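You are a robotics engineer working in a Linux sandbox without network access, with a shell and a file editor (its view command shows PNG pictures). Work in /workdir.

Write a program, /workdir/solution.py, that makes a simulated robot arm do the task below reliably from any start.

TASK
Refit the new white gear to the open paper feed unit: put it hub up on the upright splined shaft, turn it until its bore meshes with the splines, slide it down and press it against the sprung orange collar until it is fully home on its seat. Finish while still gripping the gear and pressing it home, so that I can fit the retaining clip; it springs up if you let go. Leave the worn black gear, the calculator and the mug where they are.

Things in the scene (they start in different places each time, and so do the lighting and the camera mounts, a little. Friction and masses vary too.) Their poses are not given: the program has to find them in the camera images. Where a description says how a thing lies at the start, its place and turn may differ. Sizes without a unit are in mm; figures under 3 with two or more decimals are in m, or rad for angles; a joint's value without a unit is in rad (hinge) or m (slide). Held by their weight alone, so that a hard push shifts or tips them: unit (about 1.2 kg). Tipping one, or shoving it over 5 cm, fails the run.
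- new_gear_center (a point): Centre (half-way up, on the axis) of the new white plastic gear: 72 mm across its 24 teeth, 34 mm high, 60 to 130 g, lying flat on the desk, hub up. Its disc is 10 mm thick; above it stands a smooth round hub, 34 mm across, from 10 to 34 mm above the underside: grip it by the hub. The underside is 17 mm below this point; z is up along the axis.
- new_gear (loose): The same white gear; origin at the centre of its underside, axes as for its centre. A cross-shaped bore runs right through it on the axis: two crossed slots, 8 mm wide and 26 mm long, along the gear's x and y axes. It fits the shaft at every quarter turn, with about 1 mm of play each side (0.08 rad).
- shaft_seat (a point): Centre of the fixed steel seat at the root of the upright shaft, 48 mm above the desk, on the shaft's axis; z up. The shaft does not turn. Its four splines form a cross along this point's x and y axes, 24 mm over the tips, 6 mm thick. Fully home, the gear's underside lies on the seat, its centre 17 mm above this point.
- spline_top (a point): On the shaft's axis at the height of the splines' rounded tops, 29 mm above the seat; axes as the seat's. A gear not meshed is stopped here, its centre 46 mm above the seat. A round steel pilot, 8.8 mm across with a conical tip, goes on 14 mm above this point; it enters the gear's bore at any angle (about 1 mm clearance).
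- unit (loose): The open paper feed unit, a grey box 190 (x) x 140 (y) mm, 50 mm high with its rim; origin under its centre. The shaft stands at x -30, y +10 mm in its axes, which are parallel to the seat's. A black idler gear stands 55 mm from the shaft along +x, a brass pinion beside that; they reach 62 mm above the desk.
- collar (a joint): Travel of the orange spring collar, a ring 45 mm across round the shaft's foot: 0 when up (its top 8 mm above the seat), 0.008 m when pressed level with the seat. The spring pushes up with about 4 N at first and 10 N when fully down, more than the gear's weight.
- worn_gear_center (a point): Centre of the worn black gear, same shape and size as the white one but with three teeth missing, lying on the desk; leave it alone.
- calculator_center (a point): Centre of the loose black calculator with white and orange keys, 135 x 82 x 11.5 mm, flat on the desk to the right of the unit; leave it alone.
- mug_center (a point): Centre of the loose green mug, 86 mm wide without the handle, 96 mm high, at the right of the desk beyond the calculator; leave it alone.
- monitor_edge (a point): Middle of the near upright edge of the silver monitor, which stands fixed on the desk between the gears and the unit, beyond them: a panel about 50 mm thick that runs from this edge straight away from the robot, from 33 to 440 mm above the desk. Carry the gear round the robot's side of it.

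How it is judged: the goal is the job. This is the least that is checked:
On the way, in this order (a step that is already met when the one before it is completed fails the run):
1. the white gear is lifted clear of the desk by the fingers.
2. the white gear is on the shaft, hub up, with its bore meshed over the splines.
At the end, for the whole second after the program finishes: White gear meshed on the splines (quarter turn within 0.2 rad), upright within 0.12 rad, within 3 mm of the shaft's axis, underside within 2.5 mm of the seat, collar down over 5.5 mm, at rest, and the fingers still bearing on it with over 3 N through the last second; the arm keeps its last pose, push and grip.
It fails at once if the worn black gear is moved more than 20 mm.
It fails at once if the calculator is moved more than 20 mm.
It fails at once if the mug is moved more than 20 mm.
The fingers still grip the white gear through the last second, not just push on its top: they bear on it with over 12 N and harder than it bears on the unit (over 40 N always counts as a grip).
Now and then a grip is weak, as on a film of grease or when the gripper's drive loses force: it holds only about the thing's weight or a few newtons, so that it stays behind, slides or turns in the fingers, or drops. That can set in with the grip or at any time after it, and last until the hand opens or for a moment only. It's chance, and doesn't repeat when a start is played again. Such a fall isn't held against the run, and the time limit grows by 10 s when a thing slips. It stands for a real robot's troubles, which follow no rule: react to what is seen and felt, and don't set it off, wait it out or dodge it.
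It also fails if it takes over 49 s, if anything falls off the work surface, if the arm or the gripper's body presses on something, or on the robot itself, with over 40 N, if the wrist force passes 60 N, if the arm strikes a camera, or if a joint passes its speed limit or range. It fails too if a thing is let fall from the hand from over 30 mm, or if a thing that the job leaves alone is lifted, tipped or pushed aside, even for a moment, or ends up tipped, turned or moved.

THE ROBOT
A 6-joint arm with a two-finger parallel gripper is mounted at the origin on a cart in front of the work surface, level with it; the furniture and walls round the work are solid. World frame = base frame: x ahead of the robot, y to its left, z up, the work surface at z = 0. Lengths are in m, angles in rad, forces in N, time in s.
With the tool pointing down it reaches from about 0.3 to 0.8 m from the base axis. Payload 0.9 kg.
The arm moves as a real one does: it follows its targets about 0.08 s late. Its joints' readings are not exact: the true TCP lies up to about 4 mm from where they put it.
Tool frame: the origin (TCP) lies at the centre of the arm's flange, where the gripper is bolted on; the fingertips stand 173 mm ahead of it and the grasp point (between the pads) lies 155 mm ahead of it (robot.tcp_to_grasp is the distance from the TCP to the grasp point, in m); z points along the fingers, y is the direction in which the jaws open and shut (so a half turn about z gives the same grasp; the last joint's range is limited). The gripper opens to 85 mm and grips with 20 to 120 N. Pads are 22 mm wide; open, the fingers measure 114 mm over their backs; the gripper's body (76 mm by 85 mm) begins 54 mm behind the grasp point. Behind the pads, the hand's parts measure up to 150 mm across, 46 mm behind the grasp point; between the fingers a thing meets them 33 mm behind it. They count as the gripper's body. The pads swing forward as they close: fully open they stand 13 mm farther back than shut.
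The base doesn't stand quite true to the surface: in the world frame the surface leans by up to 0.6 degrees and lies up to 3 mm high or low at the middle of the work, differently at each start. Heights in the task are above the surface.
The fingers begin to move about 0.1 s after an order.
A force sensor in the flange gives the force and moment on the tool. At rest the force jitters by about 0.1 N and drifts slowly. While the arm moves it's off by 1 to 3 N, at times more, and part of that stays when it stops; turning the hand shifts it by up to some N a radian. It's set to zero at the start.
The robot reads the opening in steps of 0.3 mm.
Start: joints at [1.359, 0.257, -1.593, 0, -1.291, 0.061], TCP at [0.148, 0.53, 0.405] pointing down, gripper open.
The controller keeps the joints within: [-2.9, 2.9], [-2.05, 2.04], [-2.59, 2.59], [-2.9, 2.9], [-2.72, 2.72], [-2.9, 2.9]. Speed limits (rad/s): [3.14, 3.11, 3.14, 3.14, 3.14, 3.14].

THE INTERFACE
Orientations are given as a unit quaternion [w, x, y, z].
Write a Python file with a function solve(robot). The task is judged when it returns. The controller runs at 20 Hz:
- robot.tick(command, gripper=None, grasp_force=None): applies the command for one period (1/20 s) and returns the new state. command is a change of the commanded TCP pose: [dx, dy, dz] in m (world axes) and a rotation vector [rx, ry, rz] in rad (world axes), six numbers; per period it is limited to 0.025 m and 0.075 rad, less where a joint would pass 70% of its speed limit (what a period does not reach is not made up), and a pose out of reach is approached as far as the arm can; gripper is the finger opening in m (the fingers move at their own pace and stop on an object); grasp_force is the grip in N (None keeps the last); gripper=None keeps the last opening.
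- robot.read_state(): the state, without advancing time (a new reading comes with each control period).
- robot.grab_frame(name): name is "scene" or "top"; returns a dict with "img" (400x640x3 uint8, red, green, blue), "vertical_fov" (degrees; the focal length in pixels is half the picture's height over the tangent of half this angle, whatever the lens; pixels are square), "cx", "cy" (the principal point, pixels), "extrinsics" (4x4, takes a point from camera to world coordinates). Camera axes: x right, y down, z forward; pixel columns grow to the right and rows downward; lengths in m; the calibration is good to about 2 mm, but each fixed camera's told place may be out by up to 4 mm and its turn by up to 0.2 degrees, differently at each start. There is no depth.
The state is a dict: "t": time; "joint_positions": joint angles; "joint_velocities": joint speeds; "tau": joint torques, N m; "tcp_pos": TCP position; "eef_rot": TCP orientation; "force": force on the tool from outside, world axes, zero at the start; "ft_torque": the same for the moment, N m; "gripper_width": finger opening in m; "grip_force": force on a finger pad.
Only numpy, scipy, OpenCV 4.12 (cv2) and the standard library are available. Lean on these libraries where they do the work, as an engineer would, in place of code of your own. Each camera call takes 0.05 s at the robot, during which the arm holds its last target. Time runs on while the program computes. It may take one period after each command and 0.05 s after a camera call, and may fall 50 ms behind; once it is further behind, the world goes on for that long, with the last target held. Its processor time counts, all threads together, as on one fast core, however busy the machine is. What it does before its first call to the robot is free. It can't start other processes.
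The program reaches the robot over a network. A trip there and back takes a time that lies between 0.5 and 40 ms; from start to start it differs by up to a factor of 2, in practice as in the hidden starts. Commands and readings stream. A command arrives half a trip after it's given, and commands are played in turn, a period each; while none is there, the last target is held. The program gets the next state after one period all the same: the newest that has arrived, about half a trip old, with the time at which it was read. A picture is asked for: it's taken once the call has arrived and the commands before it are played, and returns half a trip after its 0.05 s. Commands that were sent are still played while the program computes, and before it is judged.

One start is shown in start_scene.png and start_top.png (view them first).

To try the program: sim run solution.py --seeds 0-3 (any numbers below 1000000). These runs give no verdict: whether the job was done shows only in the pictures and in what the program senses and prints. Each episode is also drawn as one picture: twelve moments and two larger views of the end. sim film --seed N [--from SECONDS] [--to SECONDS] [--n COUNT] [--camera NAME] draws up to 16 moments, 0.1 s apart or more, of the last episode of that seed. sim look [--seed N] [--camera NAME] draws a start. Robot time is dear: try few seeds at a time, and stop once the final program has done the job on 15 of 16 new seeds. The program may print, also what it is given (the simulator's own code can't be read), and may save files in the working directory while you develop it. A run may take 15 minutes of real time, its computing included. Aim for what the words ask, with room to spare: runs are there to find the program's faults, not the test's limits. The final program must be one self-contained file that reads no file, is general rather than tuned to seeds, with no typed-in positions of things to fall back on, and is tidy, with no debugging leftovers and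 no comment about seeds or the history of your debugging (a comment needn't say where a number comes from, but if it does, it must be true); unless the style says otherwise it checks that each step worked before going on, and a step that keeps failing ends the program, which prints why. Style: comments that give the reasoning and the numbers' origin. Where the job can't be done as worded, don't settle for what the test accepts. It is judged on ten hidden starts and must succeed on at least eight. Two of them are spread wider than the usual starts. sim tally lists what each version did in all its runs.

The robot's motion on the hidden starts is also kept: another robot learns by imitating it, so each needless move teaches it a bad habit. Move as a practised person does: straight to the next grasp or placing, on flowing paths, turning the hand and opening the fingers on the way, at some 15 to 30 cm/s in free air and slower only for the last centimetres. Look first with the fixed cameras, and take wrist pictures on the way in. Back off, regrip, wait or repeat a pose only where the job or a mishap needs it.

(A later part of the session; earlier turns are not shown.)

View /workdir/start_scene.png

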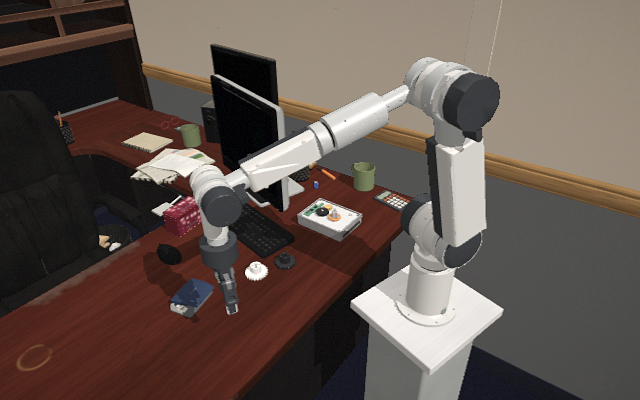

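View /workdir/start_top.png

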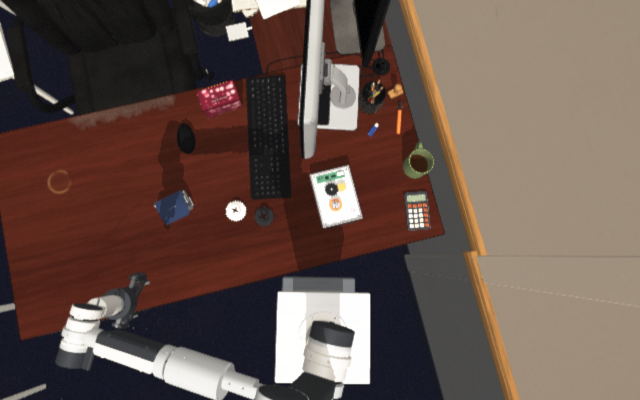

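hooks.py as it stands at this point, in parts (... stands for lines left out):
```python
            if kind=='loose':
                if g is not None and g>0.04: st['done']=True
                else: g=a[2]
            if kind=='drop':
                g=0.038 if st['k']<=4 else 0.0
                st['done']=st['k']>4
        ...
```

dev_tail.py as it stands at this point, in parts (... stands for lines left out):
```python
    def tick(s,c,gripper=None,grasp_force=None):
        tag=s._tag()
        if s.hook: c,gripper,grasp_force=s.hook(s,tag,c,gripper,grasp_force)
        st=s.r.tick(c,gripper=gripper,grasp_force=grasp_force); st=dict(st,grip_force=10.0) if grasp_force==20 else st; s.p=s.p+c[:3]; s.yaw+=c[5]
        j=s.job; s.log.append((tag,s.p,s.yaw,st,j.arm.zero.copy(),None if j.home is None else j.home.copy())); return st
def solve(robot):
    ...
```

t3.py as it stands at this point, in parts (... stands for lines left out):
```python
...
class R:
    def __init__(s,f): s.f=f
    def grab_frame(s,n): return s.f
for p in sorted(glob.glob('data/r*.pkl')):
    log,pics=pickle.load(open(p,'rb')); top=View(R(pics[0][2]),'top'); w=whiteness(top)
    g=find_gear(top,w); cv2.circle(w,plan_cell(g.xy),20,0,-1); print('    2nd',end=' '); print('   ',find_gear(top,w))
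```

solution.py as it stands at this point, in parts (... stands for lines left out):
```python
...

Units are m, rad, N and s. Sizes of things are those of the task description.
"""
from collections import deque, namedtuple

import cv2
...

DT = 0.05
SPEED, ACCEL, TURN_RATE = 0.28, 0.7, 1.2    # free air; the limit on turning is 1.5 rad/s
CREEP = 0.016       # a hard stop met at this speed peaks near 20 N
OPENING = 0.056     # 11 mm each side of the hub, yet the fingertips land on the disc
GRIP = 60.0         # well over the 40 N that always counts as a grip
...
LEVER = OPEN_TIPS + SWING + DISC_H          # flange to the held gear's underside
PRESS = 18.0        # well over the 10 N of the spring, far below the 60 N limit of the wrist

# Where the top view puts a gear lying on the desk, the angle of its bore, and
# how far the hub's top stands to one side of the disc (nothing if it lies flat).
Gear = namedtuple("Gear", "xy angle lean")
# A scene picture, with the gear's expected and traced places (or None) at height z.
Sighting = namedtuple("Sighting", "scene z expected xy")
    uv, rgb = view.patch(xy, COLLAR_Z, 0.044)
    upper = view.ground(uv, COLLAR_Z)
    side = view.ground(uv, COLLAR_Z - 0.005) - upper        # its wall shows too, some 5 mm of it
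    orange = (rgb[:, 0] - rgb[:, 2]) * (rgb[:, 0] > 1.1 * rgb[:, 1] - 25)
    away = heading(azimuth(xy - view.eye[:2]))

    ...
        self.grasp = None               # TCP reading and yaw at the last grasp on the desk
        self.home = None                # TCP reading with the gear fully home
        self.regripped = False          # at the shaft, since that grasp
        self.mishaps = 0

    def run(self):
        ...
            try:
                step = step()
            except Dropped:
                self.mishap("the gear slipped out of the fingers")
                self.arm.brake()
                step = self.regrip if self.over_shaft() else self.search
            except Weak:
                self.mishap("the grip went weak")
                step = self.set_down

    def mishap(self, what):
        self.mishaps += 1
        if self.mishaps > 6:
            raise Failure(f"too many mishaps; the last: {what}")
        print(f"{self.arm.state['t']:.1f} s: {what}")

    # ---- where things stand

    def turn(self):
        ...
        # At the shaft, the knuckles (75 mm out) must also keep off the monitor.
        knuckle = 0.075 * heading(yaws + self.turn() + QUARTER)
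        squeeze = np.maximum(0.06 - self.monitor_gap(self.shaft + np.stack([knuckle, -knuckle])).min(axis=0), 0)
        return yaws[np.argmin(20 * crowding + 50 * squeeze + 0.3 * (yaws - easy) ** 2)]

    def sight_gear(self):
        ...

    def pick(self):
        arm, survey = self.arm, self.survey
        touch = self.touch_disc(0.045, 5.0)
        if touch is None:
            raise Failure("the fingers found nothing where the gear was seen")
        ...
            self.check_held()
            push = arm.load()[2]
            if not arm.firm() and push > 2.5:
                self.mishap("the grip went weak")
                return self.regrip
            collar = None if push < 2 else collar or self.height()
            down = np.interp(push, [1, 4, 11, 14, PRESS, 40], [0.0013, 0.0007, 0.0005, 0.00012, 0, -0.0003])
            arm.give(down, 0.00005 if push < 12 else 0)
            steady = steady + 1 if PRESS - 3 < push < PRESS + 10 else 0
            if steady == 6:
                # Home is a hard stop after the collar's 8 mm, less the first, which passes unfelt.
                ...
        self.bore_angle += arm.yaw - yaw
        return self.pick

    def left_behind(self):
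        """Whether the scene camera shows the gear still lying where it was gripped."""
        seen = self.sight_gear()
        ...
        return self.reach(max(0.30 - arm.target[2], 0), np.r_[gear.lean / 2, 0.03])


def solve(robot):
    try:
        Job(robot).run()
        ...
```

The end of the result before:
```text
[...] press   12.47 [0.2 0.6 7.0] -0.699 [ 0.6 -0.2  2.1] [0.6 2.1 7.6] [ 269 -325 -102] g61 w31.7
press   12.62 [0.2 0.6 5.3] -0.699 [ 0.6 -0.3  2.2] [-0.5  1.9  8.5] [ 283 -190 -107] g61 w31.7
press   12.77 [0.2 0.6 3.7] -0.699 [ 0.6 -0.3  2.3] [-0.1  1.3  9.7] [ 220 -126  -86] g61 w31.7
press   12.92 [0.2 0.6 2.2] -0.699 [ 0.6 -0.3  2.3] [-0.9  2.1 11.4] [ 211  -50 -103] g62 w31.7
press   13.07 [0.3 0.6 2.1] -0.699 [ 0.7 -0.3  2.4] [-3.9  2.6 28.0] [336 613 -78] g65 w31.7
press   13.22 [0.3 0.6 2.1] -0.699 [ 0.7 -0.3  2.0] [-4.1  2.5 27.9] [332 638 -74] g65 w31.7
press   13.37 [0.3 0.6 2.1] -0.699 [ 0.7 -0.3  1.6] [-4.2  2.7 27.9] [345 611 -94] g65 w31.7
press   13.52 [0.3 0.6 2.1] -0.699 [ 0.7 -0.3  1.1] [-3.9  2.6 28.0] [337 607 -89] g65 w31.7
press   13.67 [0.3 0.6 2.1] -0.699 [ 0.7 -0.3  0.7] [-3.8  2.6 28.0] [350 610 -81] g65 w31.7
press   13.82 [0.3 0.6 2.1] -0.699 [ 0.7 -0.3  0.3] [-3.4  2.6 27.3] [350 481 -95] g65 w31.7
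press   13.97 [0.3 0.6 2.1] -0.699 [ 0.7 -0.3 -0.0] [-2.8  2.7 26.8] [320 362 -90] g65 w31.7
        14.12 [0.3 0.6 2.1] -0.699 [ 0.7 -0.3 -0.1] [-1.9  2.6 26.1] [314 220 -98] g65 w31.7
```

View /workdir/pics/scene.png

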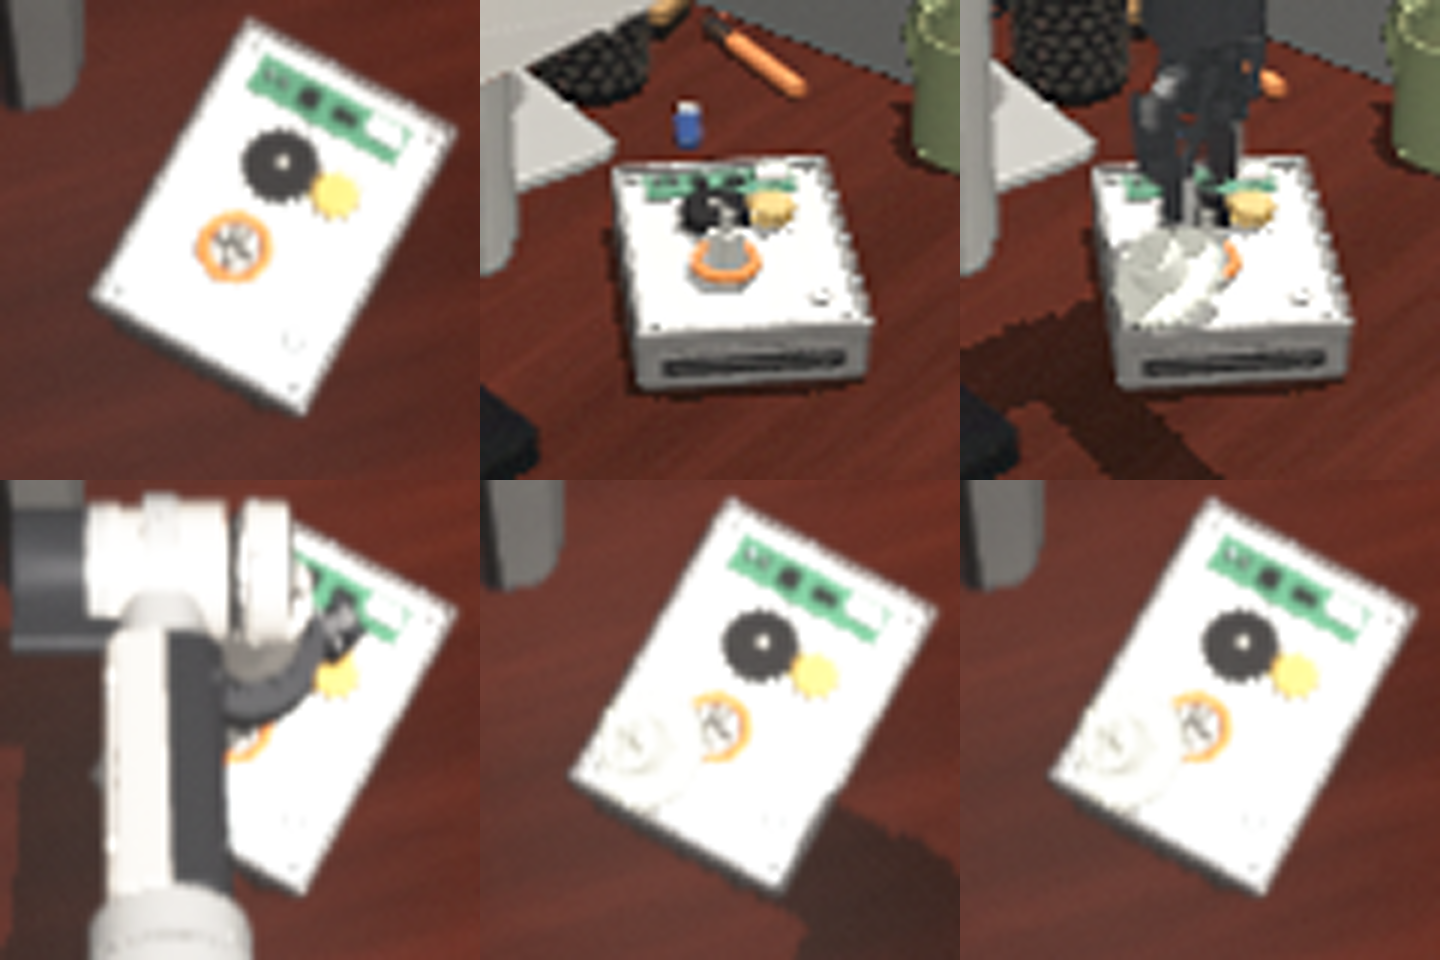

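```bash
cd /workdir; python3 - <<'E'
s=open('solution.py').read()
def between(a,b,new):
    global s
    i=s.index(a); j=s.index(b,i) if b else len(s); s=s[:i]+new+s[j:]
def rep(a,b):
    global s
    assert s.count(a)==1,(a,s.count(a)); s=s.replace(a,b)
rep("(rgb[:, 0] - rgb[:, 2]) * (rgb[:, 0] > 1.1 * rgb[:, 1] - 25)","rgb[:, 0] - rgb[:, 2]")
rep("""            down = np.interp(push, [1, 4, 11, 14, PRESS, 40], [0.0013, 0.0007, 0.0005, 0.00012, 0, -0.0003])
""","""            # Slower as the spring stiffens, so that the seat is met at 10 mm/s.
            down = np.interp(push, [1, 4, 11, 14, PRESS, 32, 45],
                             [0.0013, 0.0007, 0.0005, 0.00012, 0, 0, -0.0003])
""")
rep("PRESS - 3 < push < PRESS + 10","PRESS - 3 < push < 38")
rep("""        return yaws[np.argmin(20 * crowding + 50 * squeeze + 0.3 * (yaws - easy) ** 2)]""",
"""        # There the last joint (2.9 rad each way) must keep room for the meshing turn.
        wound = np.abs(azimuth(self.shaft) - yaws - self.turn()) > 2.4
        return yaws[np.argmin(20 * crowding + 50 * squeeze + 100 * wound + 0.3 * (yaws - easy) ** 2)]""")
between("    def mishap(self","    # ---- where things",'''    def mishap(self, what, limit=3):
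        self.mishaps[what] += 1
        if self.mishaps[what] == limit:
            raise Failure(f"{what}, {limit} times over")
        print(f"{self.arm.state['t']:.1f} s: {what}")

''')
rep("self.mishaps = 0","self.mishaps = Counter()")
rep("import deque, namedtuple","import Counter, deque, namedtuple")
rep('self.mishap("the gear slipped out of the fingers")','self.mishap("the gear slipped out of the fingers", SLIPS)')
s=s.replace('self.mishap("the grip went weak")','self.mishap("the grip went weak", SLIPS)')
rep("\n\n# Where the top view","\nSLIPS = 6           # slips come by chance, so they get more tries than other mishaps\n\n# Where the top view")
rep("self.touch_disc(0.045, 5.0)","self.touch_disc(0.05, 5.0)")
rep("peaks near 20 N","peaks at 20 to 30 N")
between("    def left_behind(self)","def solve(robot)",'''    def gear_shift(self):
        """How far the scene camera sees the gear from where it should lie; None if not within 5 mm."""
        seen = self.sight_gear()
        if seen.xy is not None and np.linalg.norm(seen.xy - seen.expected) < 0.005:
            return seen.xy - seen.expected
        return None

    def look_for_gear(self):
        """What is newly white in the top view, with the arm swung out of the way if need be."""
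        arm = self.arm
        here, rightmost = azimuth(arm.target), azimuth(self.shaft) - 0.3
        for bearing in (None, *(b for b in (here - 0.5, here + 0.5) if b > rightmost)):
            if bearing is not None:
                radius = min(np.hypot(*arm.target[:2]), self.monitor[0] - 0.18)
                path = self.route(max(CLEAR_Z - arm.target[2], 0), np.r_[radius * heading(bearing), CLEAR_Z], 0)
                arm.follow(path, arm.yaw + bearing - azimuth(arm.target))
            top = View(self.robot, "top")
            gear = find_gear(top, np.maximum(whiteness(top) - self.white, 0))
            if gear is not None:
                return top, gear
        raise Failure("the fallen gear is not to be seen, or not hub up in the clear")

    def search(self):
        """Find the gear again and reach for it."""
        arm, survey = self.arm, self.survey
        arm.open()
        if self.flat and arm.target[2] > self.grasp[0][2] + 0.02:
            shift = self.gear_shift()
            if shift is not None:       # it simply stayed behind
                self.gear = survey.new_gear(self.gear(survey.errors)[:2] + shift)
                return self.reach
        top, gear = self.look_for_gear()
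        column, row = plan_cell(gear.xy)
        on_clutter = cv2.filter2D(self.clutter.astype(np.float32), -1, ring(0, 0.030))[row, column] > 0.15
        self.flat = np.linalg.norm(gear.lean) < 0.004 and not on_clutter
        self.bore_angle = gear.angle
        self.gear = survey.new_gear(gear.xy, self.flat)
        survey.saw(top, self.gear, DISC_H, top.pixel(gear.xy, DISC_H), 0.12 if self.flat else 0.5)
        survey.solve()
        # Unless both cameras show it flat on the desk, it may rest on something: start
        # feeling 30 mm higher, and aim half-way up the leaning hub.
        sure = self.flat and self.gear_shift() is not None
        return self.reach(max(CLEAR_Z - arm.target[2], 0), np.r_[gear.lean / 2, 0.0 if sure else 0.03])


''')
rep("SLIPS = 6 ","CLEAR_Z = 0.31      # TCP height with the fingertips 40 mm above the mug and the pilot\nSLIPS = 6 ")
open('solution.py','w').write(s)
h=open('hooks.py').read()
h=h.replace("            if kind=='drop':","""            if kind=='grease':
                g=0.036 if st['k']<=a[2] else 0.0; s.fake=st['k']<=a[2]+3
                st['done']=st['k']>a[2]+3
            if kind=='drop':""")
open('hooks.py','w').write(h)
t=open('dev_tail.py').read().replace("s.p=s.p+c[:3];","st=dict(st,grip_force=60.0) if getattr(s,'fake',0) else st; s.p=s.p+c[:3];")
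open('dev_tail.py','w').write(t)
E
cat > t7.py <<'E'
import solution; from solution import *; import pickle,glob
np.set_printoptions(precision=3,suppress=True,legacy='1.25')
class R:
    def __init__(s,f): s.f=f
    def grab_frame(s,n): return s.f
for p in sorted(glob.glob('data/r*.pkl')):
    log,pics=pickle.load(open(p,'rb')); f=pics[0][2]; top=View(R(f),'top'); g=find_gear(top,whiteness(top)); u,a=find_shaft(top); m=find_monitor(top,g.xy,u,a)
    plan=top.plan(.033); desk=bare_desk(plan); med=np.median(plan[...,0][desk]); c,r=plan_cell(m+[.04,0]); ck,rk=plan_cell(np.array([.6,.2]))
    pl=top.plan(COLLAR_Z); o=np.maximum(pl[...,0]-pl[...,2],0)*(pl[...,0]>140); k=ring(0.016, 0.022) - ring(0, 0.012) - ring(0.026, 0.031); s1=best_match(o,k)[1]; cv2.circle(o,plan_cell(u),12,0,-1)
    line='%s m %s mon %.2f kb %.2f deskratio %.2f collar %.0f/%.0f'%(p[5:11],m,np.median(plan[r-3:r+4,c-10:c+10,1])/med,np.percentile(plan[rk-10:rk+10,ck-20:ck+20,1],20)/med,np.percentile(((plan[...,0]-plan[...,1])/(1+plan[...,0]))[260:440,70:90],10),s1,best_match(o,k)[1])
    u2=trace_collar(View(R(pics[1][2]),'scene'),u); line+=' aslant %s |'%(None if u2 is None else ((u2-u)*1e3).round(1))
    for gain,off in ((.65,0),(1.35,0),(.8,45)):
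        t2=View(R(dict(f,img=np.clip(f['img']*float(gain)+off,0,255).astype(np.uint8))),'top')
        try:
            g2=find_gear(t2,whiteness(t2)); uu,aa=find_shaft(t2); mm=find_monitor(t2,g.xy,uu,aa)
            line+=' %s %.1f %.0f'%('None' if g2 is None else '%.1f/%.0f'%(np.linalg.norm(g2.xy-g.xy)*1e3,np.degrees(wrap(g2.angle-g.angle,QUARTER))),np.linalg.norm(uu-u)*1e3,np.linalg.norm(mm-m)*1e3)+';'
        except Failure as e: line+=' FAIL '+str(e)[:14]+';'
    print(line)
E
python3 t7.py; cat solution.py
```

```text
r00466 m [0.618 0.069] mon 1.22 kb 0.29 deskratio 0.55 collar 89/29 aslant [-2.3 -5.9] | 0.0/-0 0.0 0; 0.1/-0 0.2 0; 0.0/-0 0.0 205;
r05702 m [0.615 0.064] mon 0.91 kb 0.26 deskratio 0.58 collar 94/35 aslant [ 8.3 -2.3] | 0.0/-0 0.0 0; 0.1/0 0.2 0; 0.0/0 0.0 3;
r14134 m [0.618 0.067] mon 0.89 kb 0.30 deskratio 0.47 collar 84/32 aslant [-9.4  0.1] | 0.0/0 0.0 0; 0.1/0 0.4 0; 0.0/-0 0.0 169;
r14419 m [0.618 0.061] mon 1.17 kb 0.31 deskratio 0.08 collar 86/32 aslant [2.3 4.1] | 0.0/0 0.0 0; 0.1/-0 0.1 0; 0.0/-0 0.0 201;
r19645 m [0.623 0.069] mon 0.90 kb 0.36 deskratio 0.30 collar 91/33 aslant [ 4.7 -7.2] | 0.0/-0 0.0 0; 0.1/-0 0.6 0; 0.0/0 0.0 204;
r23781 m [0.62  0.066] mon 0.95 kb 0.27 deskratio 0.55 collar 89/31 aslant [ 2.2 -6.5] | 0.0/-0 0.0 0; 0.1/-0 0.3 0; 0.0/0 0.0 3;
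r26933 m [0.615 0.07 ] mon 0.68 kb 0.23 deskratio 0.59 collar 99/37 aslant [ 2.3 -2.8] | 0.0/-0 0.0 3; 0.1/0 0.4 3; 0.0/-0 0.0 3;
r31679 m [0.623 0.061] mon 1.23 kb 0.30 deskratio 0.55 collar 93/31 aslant [ 0.8 -0.1] | 0.0/0 0.0 0; None 0.3 3; 0.0/-0 0.0 234;
r35225 m [0.62  0.062] mon 0.88 kb 0.23 deskratio 0.10 collar 93/30 aslant [ 9.  -2.6] | 0.0/0 0.0 0; 0.2/-0 0.4 0; 0.0/0 0.0 3;
r51266 m [0.618 0.061] mon 0.88 kb 0.24 deskratio 0.57 collar 103/32 aslant [2.4 5.9] | 0.0/0 0.0 0; 0.1/-0 0.3 0; 0.0/0 0.0 3;
r53932 m [0.62  0.063] mon 0.94 kb 0.31 deskratio 0.40 collar 95/32 aslant [ 7.5 -0.9] | 0.0/0 0.0 0; 0.1/0 0.7 0; 0.0/0 0.0 257;
r54351 m [0.615 0.06 ] mon 1.78 kb 0.32 deskratio 0.51 collar 90/35 aslant [ 4.3 -4.5] | 0.0/0 0.0 0; 0.0/0 1.3 0; 0.0/-0 0.0 158;
r57663 m [0.625 0.065] mon 0.95 kb 0.24 deskratio 0.58 collar 95/36 aslant [-8.4  3.2] | 0.0/0 0.0 0; 0.0/0 0.5 0; 0.0/0 0.0 3;
r57843 m [0.62  0.065] mon 1.25 kb 0.37 deskratio 0.37 collar 79/32 aslant [-2.2 -2.6] | 0.0/0 0.0 0; FAIL the orange col; 0.0/0 0.0 165;
r60021 m [0.613 0.063] mon 1.12 kb 0.35 deskratio 0.20 collar 102/34 aslant [-6.1 -0.6] | 0.0/-0 0.0 0; 0.1/-0 0.6 0; 0.0/-0 0.0 203;
r60064 m [0.62  0.062] mon 0.84 kb 0.24 deskratio 0.00 collar 91/34 aslant [4.7 1.7] | 0.0/-0 0.0 0; FAIL the orange col; 0.0/-0 0.0 5;
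r65880 m [0.62  0.062] mon 0.92 kb 0.25 deskratio 0.59 collar 88/35 aslant [-11.7   8.4] | 0.0/0 0.0 0; 0.0/-0 0.1 0; 0.0/0 0.0 5;
r67145 m [0.623 0.064] mon 0.94 kb 0.29 deskratio 0.56 collar 102/33 aslant [-10.8  10.7] | 0.0/0 0.0 0; 0.1/0 0.6 0; 0.0/0 0.0 3;
r67477 m [0.615 0.07 ] mon 1.40 kb 0.30 deskratio 0.01 collar 104/31 aslant [ 2.7 -1.5] | 0.0/0 0.0 0; None 0.6 0; 0.0/-0 0.0 197;
r70228 m [0.61  0.064] mon 1.11 kb 0.27 deskratio 0.56 collar 104/37 aslant [-0.5  4.6] | 0.0/-0 0.0 0; 0.1/-0 1.1 0; 0.0/0 0.0 206;
r75640 m [0.62  0.063] mon 1.26 kb 0.30 deskratio 0.53 collar 93/34 aslant [-9.6 -0.6] | 0.0/-0 0.0 0; FAIL the orange col; 0.0/-0 0.0 203;
r78114 m [0.615 0.069] mon 1.10 kb 0.28 deskratio 0.55 collar 90/33 aslant [ 1.3 -0.3] | 0.0/0 0.0 0; 0.1/0 0.5 0; 0.0/-0 0.0 146;
r78953 m [0.623 0.063] mon 0.93 kb 0.26 deskratio 0.38 collar 93/31 aslant [-7.2  1.7] | 0.0/0 0.0 0; 0.1/-0 0.2 0; 0.0/0 0.0 3;
r86836 m [0.618 0.066] mon 1.29 kb 0.37 deskratio 0.37 collar 78/32 aslant [ 0.8 -2.8] | 0.0/-0 0.0 0; FAIL the orange col; 0.0/0 0.0 201;
r93471 m [0.615 0.065] mon 1.00 kb 0.31 deskratio 0.02 collar 84/37 aslant [7.4 2.6] | 0.0/-0 0.0 0; 0.1/-1 0.4 0; 0.0/0 0.0 203;
r96790 m [0.618 0.071] mon 1.14 kb 0.38 deskratio 0.43 collar 88/34 aslant [-5.6 -2.9] | 0.0/-0 0.0 0; FAIL the orange col; 0.0/-0 0.0 196;
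"""Refit the white gear on the splined shaft of the paper feed unit.

The fixed cameras show about 3.5 mm per pixel and, like the arm, are a few mm
out, while the gear has 1 mm of play. So the work is shared:
  * sub-pixel fits find the gear, its bore's angle, the shaft and the monitor;
  * two pictures taken as the fingers close tie the cameras to the hand, which
    brings the bore within reach of the pilot's cone;
  * from there on the hand gives way to what the wrist feels.
The gear is gripped with the fingertips down on its disc. That squares it in
the hand and fixes its height there, so each contact is known by its height.

Units are m, rad, N and s. Sizes of things are those of the task description.
"""
from collections import Counter, deque, namedtuple

import cv2
import numpy as np
from scipy.interpolate import BSpline
from scipy.optimize import approx_fprime, least_squares
from scipy.spatial.transform import Rotation
from scipy.special import expit

cv2.setNumThreads(1)            # processor time counts over all threads

GEAR_R, GEAR_H, DISC_H, TEETH = 0.036, 0.034, 0.010, 24
SLOT_HALF_WIDTH, SLOT_HALF_LENGTH = 0.004, 0.013
UNIT_HALF, UNIT_H = np.array([0.095, 0.070]), 0.050
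SHAFT_IN_UNIT = np.array([-0.030, 0.010])
SEAT_Z, MONITOR_FOOT_Z = 0.048, 0.033               # above the desk
COLLAR_TOP, SPLINE_TOP, PILOT_TOP = 0.008, 0.029, 0.043     # above the seat
COLLAR_R, COLLAR_Z = 0.0225, SEAT_Z + COLLAR_TOP
QUARTER = np.pi / 2
UP = np.array([0.0, 0.0, 1.0])

DT = 0.05
SPEED, ACCEL, TURN_RATE = 0.28, 0.7, 1.2    # free air; the limit on turning is 1.5 rad/s
CREEP = 0.016       # a hard stop met at this speed peaks at 20 to 30 N
OPENING = 0.056     # 11 mm each side of the hub, yet the fingertips land on the disc
GRIP = 60.0         # well over the 40 N that always counts as a grip
OPEN_TIPS = 0.1686  # flange to fingertips at OPENING: 173 mm less the pads' swing
SWING = 0.005       # the pads' advance from OPENING to the hub, plus a hair of gap
LEVER = OPEN_TIPS + SWING + DISC_H          # flange to the held gear's underside
PRESS = 18.0        # well over the 10 N of the spring, far below the 60 N limit of the wrist
CLEAR_Z = 0.31      # TCP height with the fingertips 40 mm above the mug and the pilot
SLIPS = 6           # slips come by chance, so they get more tries than other mishaps

# Where the top view puts a gear lying on the desk, the angle of its bore, and
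# how far the hub's top stands to one side of the disc (nothing if it lies flat).
Gear = namedtuple("Gear", "xy angle lean")
# A scene picture, with the gear's expected and traced places (or None) at height z.
Sighting = namedtuple("Sighting", "scene z expected xy")


class Failure(Exception):
    """A step cannot be done; the message says why."""


class Dropped(Exception):
    """The gear has left the fingers."""


class Weak(Exception):
    """The gear is still between the fingers, but they hardly hold it."""


def wrap(angle, period):
    return (angle + period / 2) % period - period / 2


def heading(angle):
    return np.stack([np.cos(angle), np.sin(angle)], axis=-1)


def azimuth(v):
    return np.arctan2(v[..., 1], v[..., 0])


def turned(v, angle):
    c, s = np.cos(angle), np.sin(angle)
    return np.array([c * v[0] - s * v[1], s * v[0] + c * v[1], v[2]])


# ------------------------------------------------------------------ seeing

# Plan views cover the arm's reach over the desk; columns are x, rows are y.
PLAN_ORIGIN, PLAN_STEP, PLAN_SIZE = np.array([0.15, -0.70]), 0.0025, (280, 560)


class View:
    """One camera picture with its told calibration."""

    def __init__(self, robot, name):
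        frame = robot.grab_frame(name)
        self.name, self.img = name, frame["img"]
        self.focal = len(self.img) / 2 / np.tan(np.radians(frame["vertical_fov"]) / 2)
        pose = np.asarray(frame["extrinsics"])
        self.eye = pose[:3, 3]
        lens = np.array([[self.focal, 0, frame["cx"]], [0, self.focal, frame["cy"]], [0, 0, 1]])
        self.rays = lens @ pose[:3, :3].T

    def _plane(self, z):
        """Homography from the level plane at height z to the picture."""
        return self.rays @ np.column_stack([np.eye(3)[:, :2], z * UP - self.eye])

    @staticmethod
    def _map(points, homography):
        points = np.asarray(points, float)
        return cv2.perspectiveTransform(points.reshape(-1, 1, 2), homography).reshape(points.shape)

    def pixel(self, xy, z):
        return self._map(xy, self._plane(z))

    def ground(self, uv, z):
        return self._map(uv, np.linalg.inv(self._plane(z)))

    def green(self, uv):
        """The green channel, where white things stand out best from the red desk."""
        channel = self.img[..., 1].astype(np.float32)
        return cv2.remap(channel, uv.astype(np.float32), None, cv2.INTER_CUBIC)

    def plan(self, z):
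        grid = np.array([[PLAN_STEP, 0, PLAN_ORIGIN[0]], [0, PLAN_STEP, PLAN_ORIGIN[1]], [0, 0, 1]])
        return cv2.warpPerspective(self.img, self._plane(z) @ grid, PLAN_SIZE,
                                   flags=cv2.INTER_LINEAR | cv2.WARP_INVERSE_MAP).astype(np.float32)

    def patch(self, xy, z, radius):
        """Places and colours of the pixels round a point."""
        n = int(radius * self.focal / np.linalg.norm(np.r_[xy, z] - self.eye)) + 1
        uv = np.mgrid[-n:n + 1, -n:n + 1].reshape(2, -1).T + np.rint(self.pixel(xy, z)).astype(int)
        uv = np.clip(uv, 0, np.array(self.img.shape[1::-1]) - 1)
        return uv, self.img[uv[:, 1], uv[:, 0]].astype(float)


def plan_cell(xy):
    return np.rint((xy - PLAN_ORIGIN) / PLAN_STEP).astype(int)


def ring(inner, outer):
    """Averaging kernel over a ring in a plan view."""
    radius = np.hypot(*np.mgrid[-20:21, -20:21]) * PLAN_STEP
    kernel = ((radius >= inner) & (radius < outer)).astype(np.float32)
    return kernel / kernel.sum()


def best_match(image, kernel):
    _, score, _, cell = cv2.minMaxLoc(cv2.filter2D(image.astype(np.float32), -1, kernel))
    return PLAN_ORIGIN + PLAN_STEP * np.array(cell), score


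def fit_disc(distance, values, xy, radius):
    """Fit a disc with an edge one pixel soft; distance(centre) gives each pixel's radius."""
    def misfit(q):
        return q[3] + q[4] * expit((q[2] - distance(q[:2])) / 0.001) - values
    start = [*xy, radius, values.min(), np.ptp(values)]
    return least_squares(misfit, start, x_scale=[0.001] * 3 + [10, 10], max_nfev=8,
                         loss="soft_l1", f_scale=20)


def cross_template(angle):
    """The dark bore in the white hub, 1 mm a pixel and as soft as the top camera shows it."""
    offset = np.mgrid[-11:12, -11:12].T * 0.001
    a, b = np.abs(offset @ heading(angle)), np.abs(offset @ heading(angle + QUARTER))
    return -(expit((SLOT_HALF_WIDTH - np.minimum(a, b)) / 0.001)
             * expit((SLOT_HALF_LENGTH - np.maximum(a, b)) / 0.001)).astype(np.float32)


CROSSES = {angle: cross_template(angle) for angle in np.radians(np.arange(0, 90, 3))}


def find_bore(top, xy, z, reach):
    """Best cross within `reach` mm of xy at height z: its match (up to 1), angle and offset."""
    n = 11 + reach
    patch = top.green(top.pixel(xy + np.mgrid[-n:n + 1, -n:n + 1].T * 0.001, z))
    found = []
    for angle, template in CROSSES.items():
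        _, match, _, cell = cv2.minMaxLoc(cv2.matchTemplate(patch, template, cv2.TM_CCOEFF_NORMED))
        found.append((match, angle, (np.array(cell) - reach) * 0.001))
    return max(found, key=lambda f: f[0])


def whiteness(top):
    return top.plan(DISC_H).min(axis=2)


def find_gear(top, white):
    """The gear in the top view: the whitest disc of its size, with a cross in it. None if not seen whole."""
    xy, contrast = best_match(white, ring(0.018, 0.031) - ring(0.040, 0.048))
    if contrast < 70:
        return None
    uv, rgb = top.patch(xy, DISC_H, 0.045)
    places = top.ground(uv, DISC_H)
    rim = np.abs(np.hypot(*(places - xy).T) - GEAR_R) < 0.009
    fit = fit_disc(lambda c: np.hypot(*(places[rim] - c).T), rgb[rim, 1], xy, GEAR_R)
    xy = fit.x[:2]
    match, angle, lean = find_bore(top, xy, GEAR_H, 14)
    ragged = np.sqrt(np.mean(fit.fun ** 2)) / fit.x[4]
    if match < 0.6 or abs(fit.x[2] - GEAR_R) > 0.004 or ragged > 0.22:
        return None
    # A tooth lies on each slot's axis, so the ripple that the teeth leave in the
    # misfit gives the angle more finely than the cross, which picks the tooth.
    offset = places[rim] - xy
    weight = np.exp(-((np.hypot(*offset.T) - fit.x[2]) / 0.003) ** 2)
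    tooth = np.angle(-np.sum(fit.fun * weight * np.exp(1j * TEETH * azimuth(offset)))) / TEETH
    return Gear(xy, angle + wrap(tooth - angle, 2 * np.pi / TEETH), lean)


def trace_gear(scene, xy, z):
    """The gear's axis from its disc's outline in the oblique view, or None.

    Only the near side and the flanks are used, as the fingers hide the rest.
    """
    facing = azimuth(scene.eye[:2] - xy)
    around = np.radians(np.r_[-120:-95:5, -85:86:5, 100:121:5])
    height = np.where(np.abs(around) < QUARTER, z, z + DISC_H)
    rim = (GEAR_R - 0.001) * heading(facing + around)       # the teeth blur to a little less

    def outline(centre, scale=1.0):
        points = np.c_[centre + scale * rim, height] - scene.eye
        uvw = points @ scene.rays.T
        return uvw[:, :2] / uvw[:, 2:]

    for search in (4.0, 1.5):       # pixels: first for the cameras' errors, then finely
        start = outline(xy)
        tangent = scene.pixel(xy + rim + 0.001 * heading(facing + around + QUARTER), z) - scene.pixel(xy + rim, z)
        normal = heading(azimuth(tangent) + QUARTER)
        normal *= np.sign(np.sum(normal * (outline(xy, 1.1) - start), axis=1))[:, None]
        steps = np.arange(-search, search + 0.01, 0.1)
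        line = start[:, None] + steps[:, None] * normal[:, None]
        inside, outside = (scene.green(line + s * 0.6 * normal[:, None]) for s in (-1, 1))
        fall = (inside - outside) * (outside < 110)
        seen = fall.max(axis=1) > 40
        if seen.sum() < 15:
            return None
        edge = line[np.arange(len(line)), fall.argmax(axis=1)]
        fit = least_squares(lambda c: np.sum((outline(c) - edge) * normal, axis=1)[seen], xy,
                            x_scale=0.001, loss="cauchy", f_scale=0.3, max_nfev=12)
        xy = fit.x
    return xy if np.sum(np.abs(fit.fun) < 0.5) >= 0.5 * len(around) else None


def finger_offset(scene, xy, z, yaw):
    """How far along the pads the closed hand stands from the gear's axis, or None.

    The near finger's back shows as a dark bar against the gear. Measured in
    such pictures, it is 15 mm wide, 19 to 27 mm from the axis, and ends 4 mm
    above the disc. Seen from the side, it matches badly and is not used.
    """
    facing = heading(azimuth(scene.eye[:2] - xy))
    pads, jaws = heading(yaw), heading(yaw + QUARTER)
    uv, rgb = scene.patch(xy, z + DISC_H, GEAR_R)
    on_disc = scene.ground(uv, z + DISC_H) - xy
    front = (np.hypot(*on_disc.T) < 0.032) & (on_disc @ facing > -0.008)
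    rays = np.stack([scene.ground(uv[front], z + DISC_H + h) - xy for h in np.arange(0.004, 0.031, 0.002)])
    out = rays @ jaws * np.sign(jaws @ facing)
    offsets = np.arange(-0.012, 0.0121, 0.0005)
    bar = (expit((0.0075 - np.abs(rays @ pads - offsets[:, None, None])) / 0.002)
           * expit((0.004 - np.abs(out - 0.023)) / 0.002)).max(axis=1)
    dark = -np.minimum(rgb[front, 1], np.median(rgb[front, 1]))     # lit or shaded, white is white
    match = np.corrcoef(dark, bar)[0, 1:]
    return offsets[match.argmax()] if match.max() > 0.85 and abs(jaws @ facing) > 0.4 else None
< truncated lines 287-683 >
...one, cv2.INTER_NEAREST) @ weight / weight.sum()
        # At the shaft, the knuckles (75 mm out) must also keep off the monitor.
        knuckle = 0.075 * heading(yaws + self.turn() + QUARTER)
        squeeze = np.maximum(0.06 - self.monitor_gap(self.shaft + np.stack([knuckle, -knuckle])).min(axis=0), 0)
        # There the last joint (2.9 rad each way) must keep room for the meshing turn.
        wound = np.abs(azimuth(self.shaft) - yaws - self.turn()) > 2.4
        return yaws[np.argmin(20 * crowding + 50 * squeeze + 100 * wound + 0.3 * (yaws - easy) ** 2)]

    def sight_gear(self):
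        """Take a scene picture, and trace the gear near where it is expected."""
        scene = View(self.robot, "scene")
        z = self.gear(self.survey.errors)[2]
        expected = self.survey.expect(scene, self.gear, z)
        return Sighting(scene, z, expected, trace_gear(scene, expected, z))

    def note(self, seen):
        if seen.xy is not None:
            self.survey.saw(seen.scene, self.gear, 0, seen.scene.pixel(seen.xy, seen.z), 0.2)

    def touch_disc(self, depth, force):
        """Feel for the disc with the open fingers, and make room for their swing as they close."""
        arm = self.arm
        if not arm.feel_down(depth, force):
            return None
        touch = arm.place
        arm.step((arm.lead() + SWING) * UP)
        for _ in range(2):      # the fingers, slow to start, then keep behind the rising arm
            arm.step()
        return touch

    # ---- the steps of the job

    def reach(self, rise=0.0, hub=(0, 0, 0)):
        """To 9 mm above the disc, as desk and arm together may be 7 mm out."""
        goal = self.survey.reading(self.gear(self.survey.errors)) + hub + (DISC_H + OPEN_TIPS + 0.009) * UP
        drop = np.clip(self.arm.target[2] + rise - goal[2], 0.01, 0.12)
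        self.arm.follow(self.route(rise, goal, drop), self.grasp_yaw(goal[:2]), CREEP, OPENING)
        return self.pick

    def pick(self):
        arm, survey = self.arm, self.survey
        touch = self.touch_disc(0.05, 5.0)
        if touch is None:
            raise Failure("the fingers found nothing where the gear was seen")
        arm.step(opening=0.0)
        if self.flat:
            self.note(self.sight_gear())    # before the fingers move
        closed = arm.close()
        self.grasp, self.regripped = (arm.place, arm.yaw), False
        if not closed:
            self.mishap("the fingers did not get a firm hold on the hub")
            if not arm.on_hub():
                return self.search
            arm.open()
            self.gear = survey.new_gear(self.gear(survey.errors)[:2], self.flat)
            return self.pick
        if not self.flat:
            return self.move_to_desk
        survey.touched(self.gear, touch)
        self.gear = survey.gripped(self.gear, *self.grasp)
        seen = self.sight_gear()
        self.note(seen)
        # An offset along the pads swings round with the hand, so it must be told from a camera's error.
        offset = None if seen.xy is None else finger_offset(seen.scene, seen.xy, seen.z, arm.yaw)
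        if offset is not None:
            survey.stood(self.gear, *self.grasp, offset)
        survey.solve()
        in_hand = turned(survey.in_hand(self.gear, self.grasp[0]), self.turn())
        self.home = survey.reading(survey.seat(survey.errors) - in_hand)
        return self.carry

    def carry(self):
        """Up out of the clutter, low across the desk, and down towards the pilot."""
        arm = self.arm
        beside_unit = self.over_shaft(0.22)         # after a fall: its wall is 50 mm high
        path = self.route(0.11 if beside_unit else 0.065, self.home + (PILOT_TOP + 0.014) * UP, 0.03)
        arm.follow(path, arm.yaw + self.turn(), 0.024, watch=self.check_firm)
        self.settle()
        return self.thread

    def settle(self):
        """Zero the wrist's reading on the way down; it settles at a steady creep."""
        if not self.arm.feel_down(0.007, 5.0, self.check_held, 0.024):
            self.arm.tare(4)

    def slide(self):
        """Go down, giving way sideways, until the gear is well onto the splines or is held up.

        Gives "meshed", "stopped" (a sudden stop), or "wedged": the pilot has met a
        slot of the bore, which is narrower than it, and the push has crept up.
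        """
        arm, trace = self.arm, []
        for _ in range(160):
            height, push = self.height(), arm.load()[2]
            if height < SPLINE_TOP - 0.009:
                return "meshed"
            self.check_held()
            trace.append((height, push))
            heights, pushes = np.array(trace).T
            run_in = pushes[(heights > height + 0.0012) & (heights < height + 0.004)]
            wedging = len(run_in) > 1 and np.median(run_in) > 1.3 and height > SPLINE_TOP - 0.003
            if wedging and pushes[-6:].mean() > 2.5 and push > 2.5:
                return "wedged"
            if len(trace) > 6 and pushes[-6:].min() > 4:
                break
            # Slower under a side load, so that the hand has time to follow the cone.
            free = 0.0012 / (1 + np.linalg.norm(arm.side_load()) / 1.5)
            down = np.interp(push, [1.5, 4, 8], [free, 0.0002, 0])
            if push > 8:        # a hard stop: take back what the lagging arm has yet to go
                down = min(0, 0.0005 - arm.lead())
            arm.give(down, 0.00025 if height > SPLINE_TOP - 0.004 else 0.0001)
        return "stopped"

    def thread(self):
        """Over the pilot and onto the splines, with a cure for each way of being held up."""
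        hops, swept = 0, False
        while (outcome := self.slide()) != "meshed":
            # A gear that has slid in the fingers stops high too, so only two hops go by height alone.
            on_tip = self.height() > (SPLINE_TOP + PILOT_TOP) / 2
            if (outcome == "wedged" and hops < 3) or (on_tip and hops < 2):
                hops += 1
                self.hop(self.towards_pilot(outcome == "wedged"))
            elif outcome == "stopped" and not swept and self.arm.firm():
                swept = True
                self.sweep()
            else:
                self.mishap("the gear did not go onto the splines")
                # It may be the grip that slips; if a fresh one doesn't help, start again from the desk.
                if outcome == "stopped" and not on_tip and not self.regripped:
                    return self.regrip
                return self.move_to_desk
        return self.press

    def towards_pilot(self, in_slot):
        """Twist to and fro: a pilot off the gear's axis drags it at right angles to the offset."""
        arm, drags = self.arm, []
        arm.step(arm.place - arm.target)
        for turn, periods in ((0.03, 4), (-0.03, 8), (0.03, 8)):
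            for _ in range(periods):
                arm.step(turn=turn)
            arm.step()
            self.check_held()
            drags.append(arm.side_load(2))
        for _ in range(4):
            arm.step(turn=-0.03)
        way = azimuth(drags[0] + drags[2] - 2 * drags[1]) + QUARTER
        if in_slot:
            way -= wrap(way - (self.bore_angle + arm.yaw - self.grasp[1]), QUARTER)
        return heading(way)

    def hop(self, way):
        """Move 5 mm along; the cone finds the last 3 mm. Lift clear of the pilot
        first, or the unit, which slides at some 4 N, is dragged along."""
        arm = self.arm
        clear = self.home[2] + max(PILOT_TOP, self.height()) + 0.006
        while arm.target[2] < clear:
            arm.step(0.002 * UP)
        arm.glide(arm.target + np.r_[0.005 * way, 0.003])
        self.home[:2] = arm.target[:2]
        self.settle()

    def sweep(self):
        """Centred but not meshed: turn under a push until the gear goes down.

        It is most likely just a little out, so try 0.25 rad one way before a quarter turn the other.
        """
        arm, top, first_yaw = self.arm, self.height(), self.arm.yaw
        way = 1.0 if arm.state["joint_positions"][5] > 0 else -1.0      # keeps the last joint in range
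        for end in (-0.25, QUARTER):
            for _ in range(130):
                self.check_held()
                load, sunk = arm.load(), top - self.height()
                if sunk > 0.003:
                    return
                left = first_yaw + way * end - arm.yaw
                if abs(left) < 0.01 or load[5] * np.sign(left) < -0.4:      # more would turn the unit
                    break
                # At 0.35 rad/s the 0.16 rad of play lasts three times the arm's reaction time.
                blocked = load[2] > (3 if sunk < 0.0005 else 9)
                down = np.interp(load[2], [2, 10, 20, 35], [0.0005, 0, 0, -0.0003])
                arm.give(down, 0.0003, np.clip(left, -0.35 * DT, 0.35 * DT) * blocked)

    def press(self):
        """Against the collar, then onto the seat until the push holds steady."""
        arm, collar, steady = self.arm, None, 0
        for _ in range(120):
            self.check_held()
            push = arm.load()[2]
            if not arm.firm() and push > 2.5:
                self.mishap("the grip went weak", SLIPS)
                return self.regrip
            collar = None if push < 2 else collar or self.height()
            # Slower as the spring stiffens, so that the seat is met at 10 mm/s.
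            down = np.interp(push, [1, 4, 11, 14, PRESS, 32, 45],
                             [0.0013, 0.0007, 0.0005, 0.00012, 0, 0, -0.0003])
            arm.give(down, 0.00005 if push < 12 else 0)
            steady = steady + 1 if PRESS - 3 < push < 38 else 0
            if steady == 6:
                # Home is a hard stop after the collar's 8 mm, less the first, which passes unfelt.
                if collar - self.height() > 0.0055 or self.height() < 0.002:
                    return None
                break
        self.mishap("the gear stuck short of its seat")
        return self.regrip

    # ---- after a mishap

    def regrip(self):
        """Take a fresh hold of the gear while the shaft keeps it in place."""
        arm, self.regripped = self.arm, True
        if self.height() < COLLAR_TOP + 0.002:      # let the spring up first
            arm.glide(np.r_[arm.place[:2], self.home[2] + COLLAR_TOP + 0.002])
        arm.open()
        if self.height() > PILOT_TOP + 0.008:       # it fell before the hand was quite there
            arm.glide(self.home + (PILOT_TOP + 0.002) * UP)
        for _ in range(4):
            arm.step()
        if self.touch_disc(self.height() + 0.004, 2.2) is not None and arm.close():
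            return self.thread
        self.mishap("no firm hold on the gear at the shaft")
        return self.regrip if arm.on_hub() else self.search

    def move_to_desk(self):
        """Lift the gear off whatever it is on, to lay it flat and look at it afresh."""
        self.flat = False
        self.arm.follow(curve([self.arm.target, self.arm.target + 0.05 * UP]), self.arm.yaw, watch=self.check_held)
        return self.set_down

    def set_down(self):
        """Put the gear back, or on the nearest bare stretch of desk, and let go of it."""
        arm, survey = self.arm, self.survey
        arm.brake()
        self.check_held()
        here, (picked, yaw) = arm.target, self.grasp
        room = cv2.distanceTransform(1 - self.clutter, cv2.DIST_L2, 5) * PLAN_STEP
        spots = PLAN_ORIGIN + PLAN_STEP * np.argwhere(room > GEAR_R + 0.022)[:, ::-1]
        spots = spots[(np.abs(np.hypot(*spots.T) - 0.52) < 0.18) & (self.monitor_gap(spots) > 0.14)]
        if self.flat:
            spots = np.r_[spots, [picked[:2]]]
        xy = spots[np.argmin(np.hypot(*(spots - here[:2]).T))]
        level = survey.reading(survey.on_desk(survey.errors, xy))[2] + LEVER
        # Slow down early by as much as the gear may have slid in the fingers.
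        goal = np.r_[xy, min(level + 0.022, here[2])]
        if np.linalg.norm(goal - here) > 0.003:
            arm.follow(self.route(0, goal, here[2] - goal[2] + 0.002), arm.yaw, CREEP, watch=self.check_held)
        arm.feel_down(arm.target[2] - level + 0.003, 4.0, self.check_held)
        arm.step(arm.lead() * UP)
        arm.open()
        if not self.flat:
            return self.search
        self.gear = survey.new_gear(xy)
        self.bore_angle += arm.yaw - yaw
        return self.pick

    def gear_shift(self):
        """How far the scene camera sees the gear from where it should lie; None if not within 5 mm."""
        seen = self.sight_gear()
        if seen.xy is not None and np.linalg.norm(seen.xy - seen.expected) < 0.005:
            return seen.xy - seen.expected
        return None

    def look_for_gear(self):
        """What is newly white in the top view, with the arm swung out of the way if need be."""
        arm = self.arm
        here, rightmost = azimuth(arm.target), azimuth(self.shaft) - 0.3
        for bearing in (None, *(b for b in (here - 0.5, here + 0.5) if b > rightmost)):
            if bearing is not None:
                radius = min(np.hypot(*arm.target[:2]), self.monitor[0] - 0.18)
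                path = self.route(max(CLEAR_Z - arm.target[2], 0), np.r_[radius * heading(bearing), CLEAR_Z], 0)
                arm.follow(path, arm.yaw + bearing - azimuth(arm.target))
            top = View(self.robot, "top")
            gear = find_gear(top, np.maximum(whiteness(top) - self.white, 0))
            if gear is not None:
                return top, gear
        raise Failure("the fallen gear is not to be seen, or not hub up in the clear")

    def search(self):
        """Find the gear again and reach for it."""
        arm, survey = self.arm, self.survey
        arm.open()
        if self.flat and arm.target[2] > self.grasp[0][2] + 0.02:
            shift = self.gear_shift()
            if shift is not None:       # it simply stayed behind
                self.gear = survey.new_gear(self.gear(survey.errors)[:2] + shift)
                return self.reach
        top, gear = self.look_for_gear()
        column, row = plan_cell(gear.xy)
        on_clutter = cv2.filter2D(self.clutter.astype(np.float32), -1, ring(0, 0.030))[row, column] > 0.15
        self.flat = np.linalg.norm(gear.lean) < 0.004 and not on_clutter
        self.bore_angle = gear.angle
        self.gear = survey.new_gear(gear.xy, self.flat)
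        survey.saw(top, self.gear, DISC_H, top.pixel(gear.xy, DISC_H), 0.12 if self.flat else 0.5)
        survey.solve()
        # Unless both cameras show it flat on the desk, it may rest on something: start
        # feeling 30 mm higher, and aim half-way up the leaning hub.
        sure = self.flat and self.gear_shift() is not None
        return self.reach(max(CLEAR_Z - arm.target[2], 0), np.r_[gear.lean / 2, 0.0 if sure else 0.03])


def solve(robot):
    try:
        Job(robot).run()
        print("The gear is home and held there.")
    except Failure as why:
        print("Stopped:", why)
```

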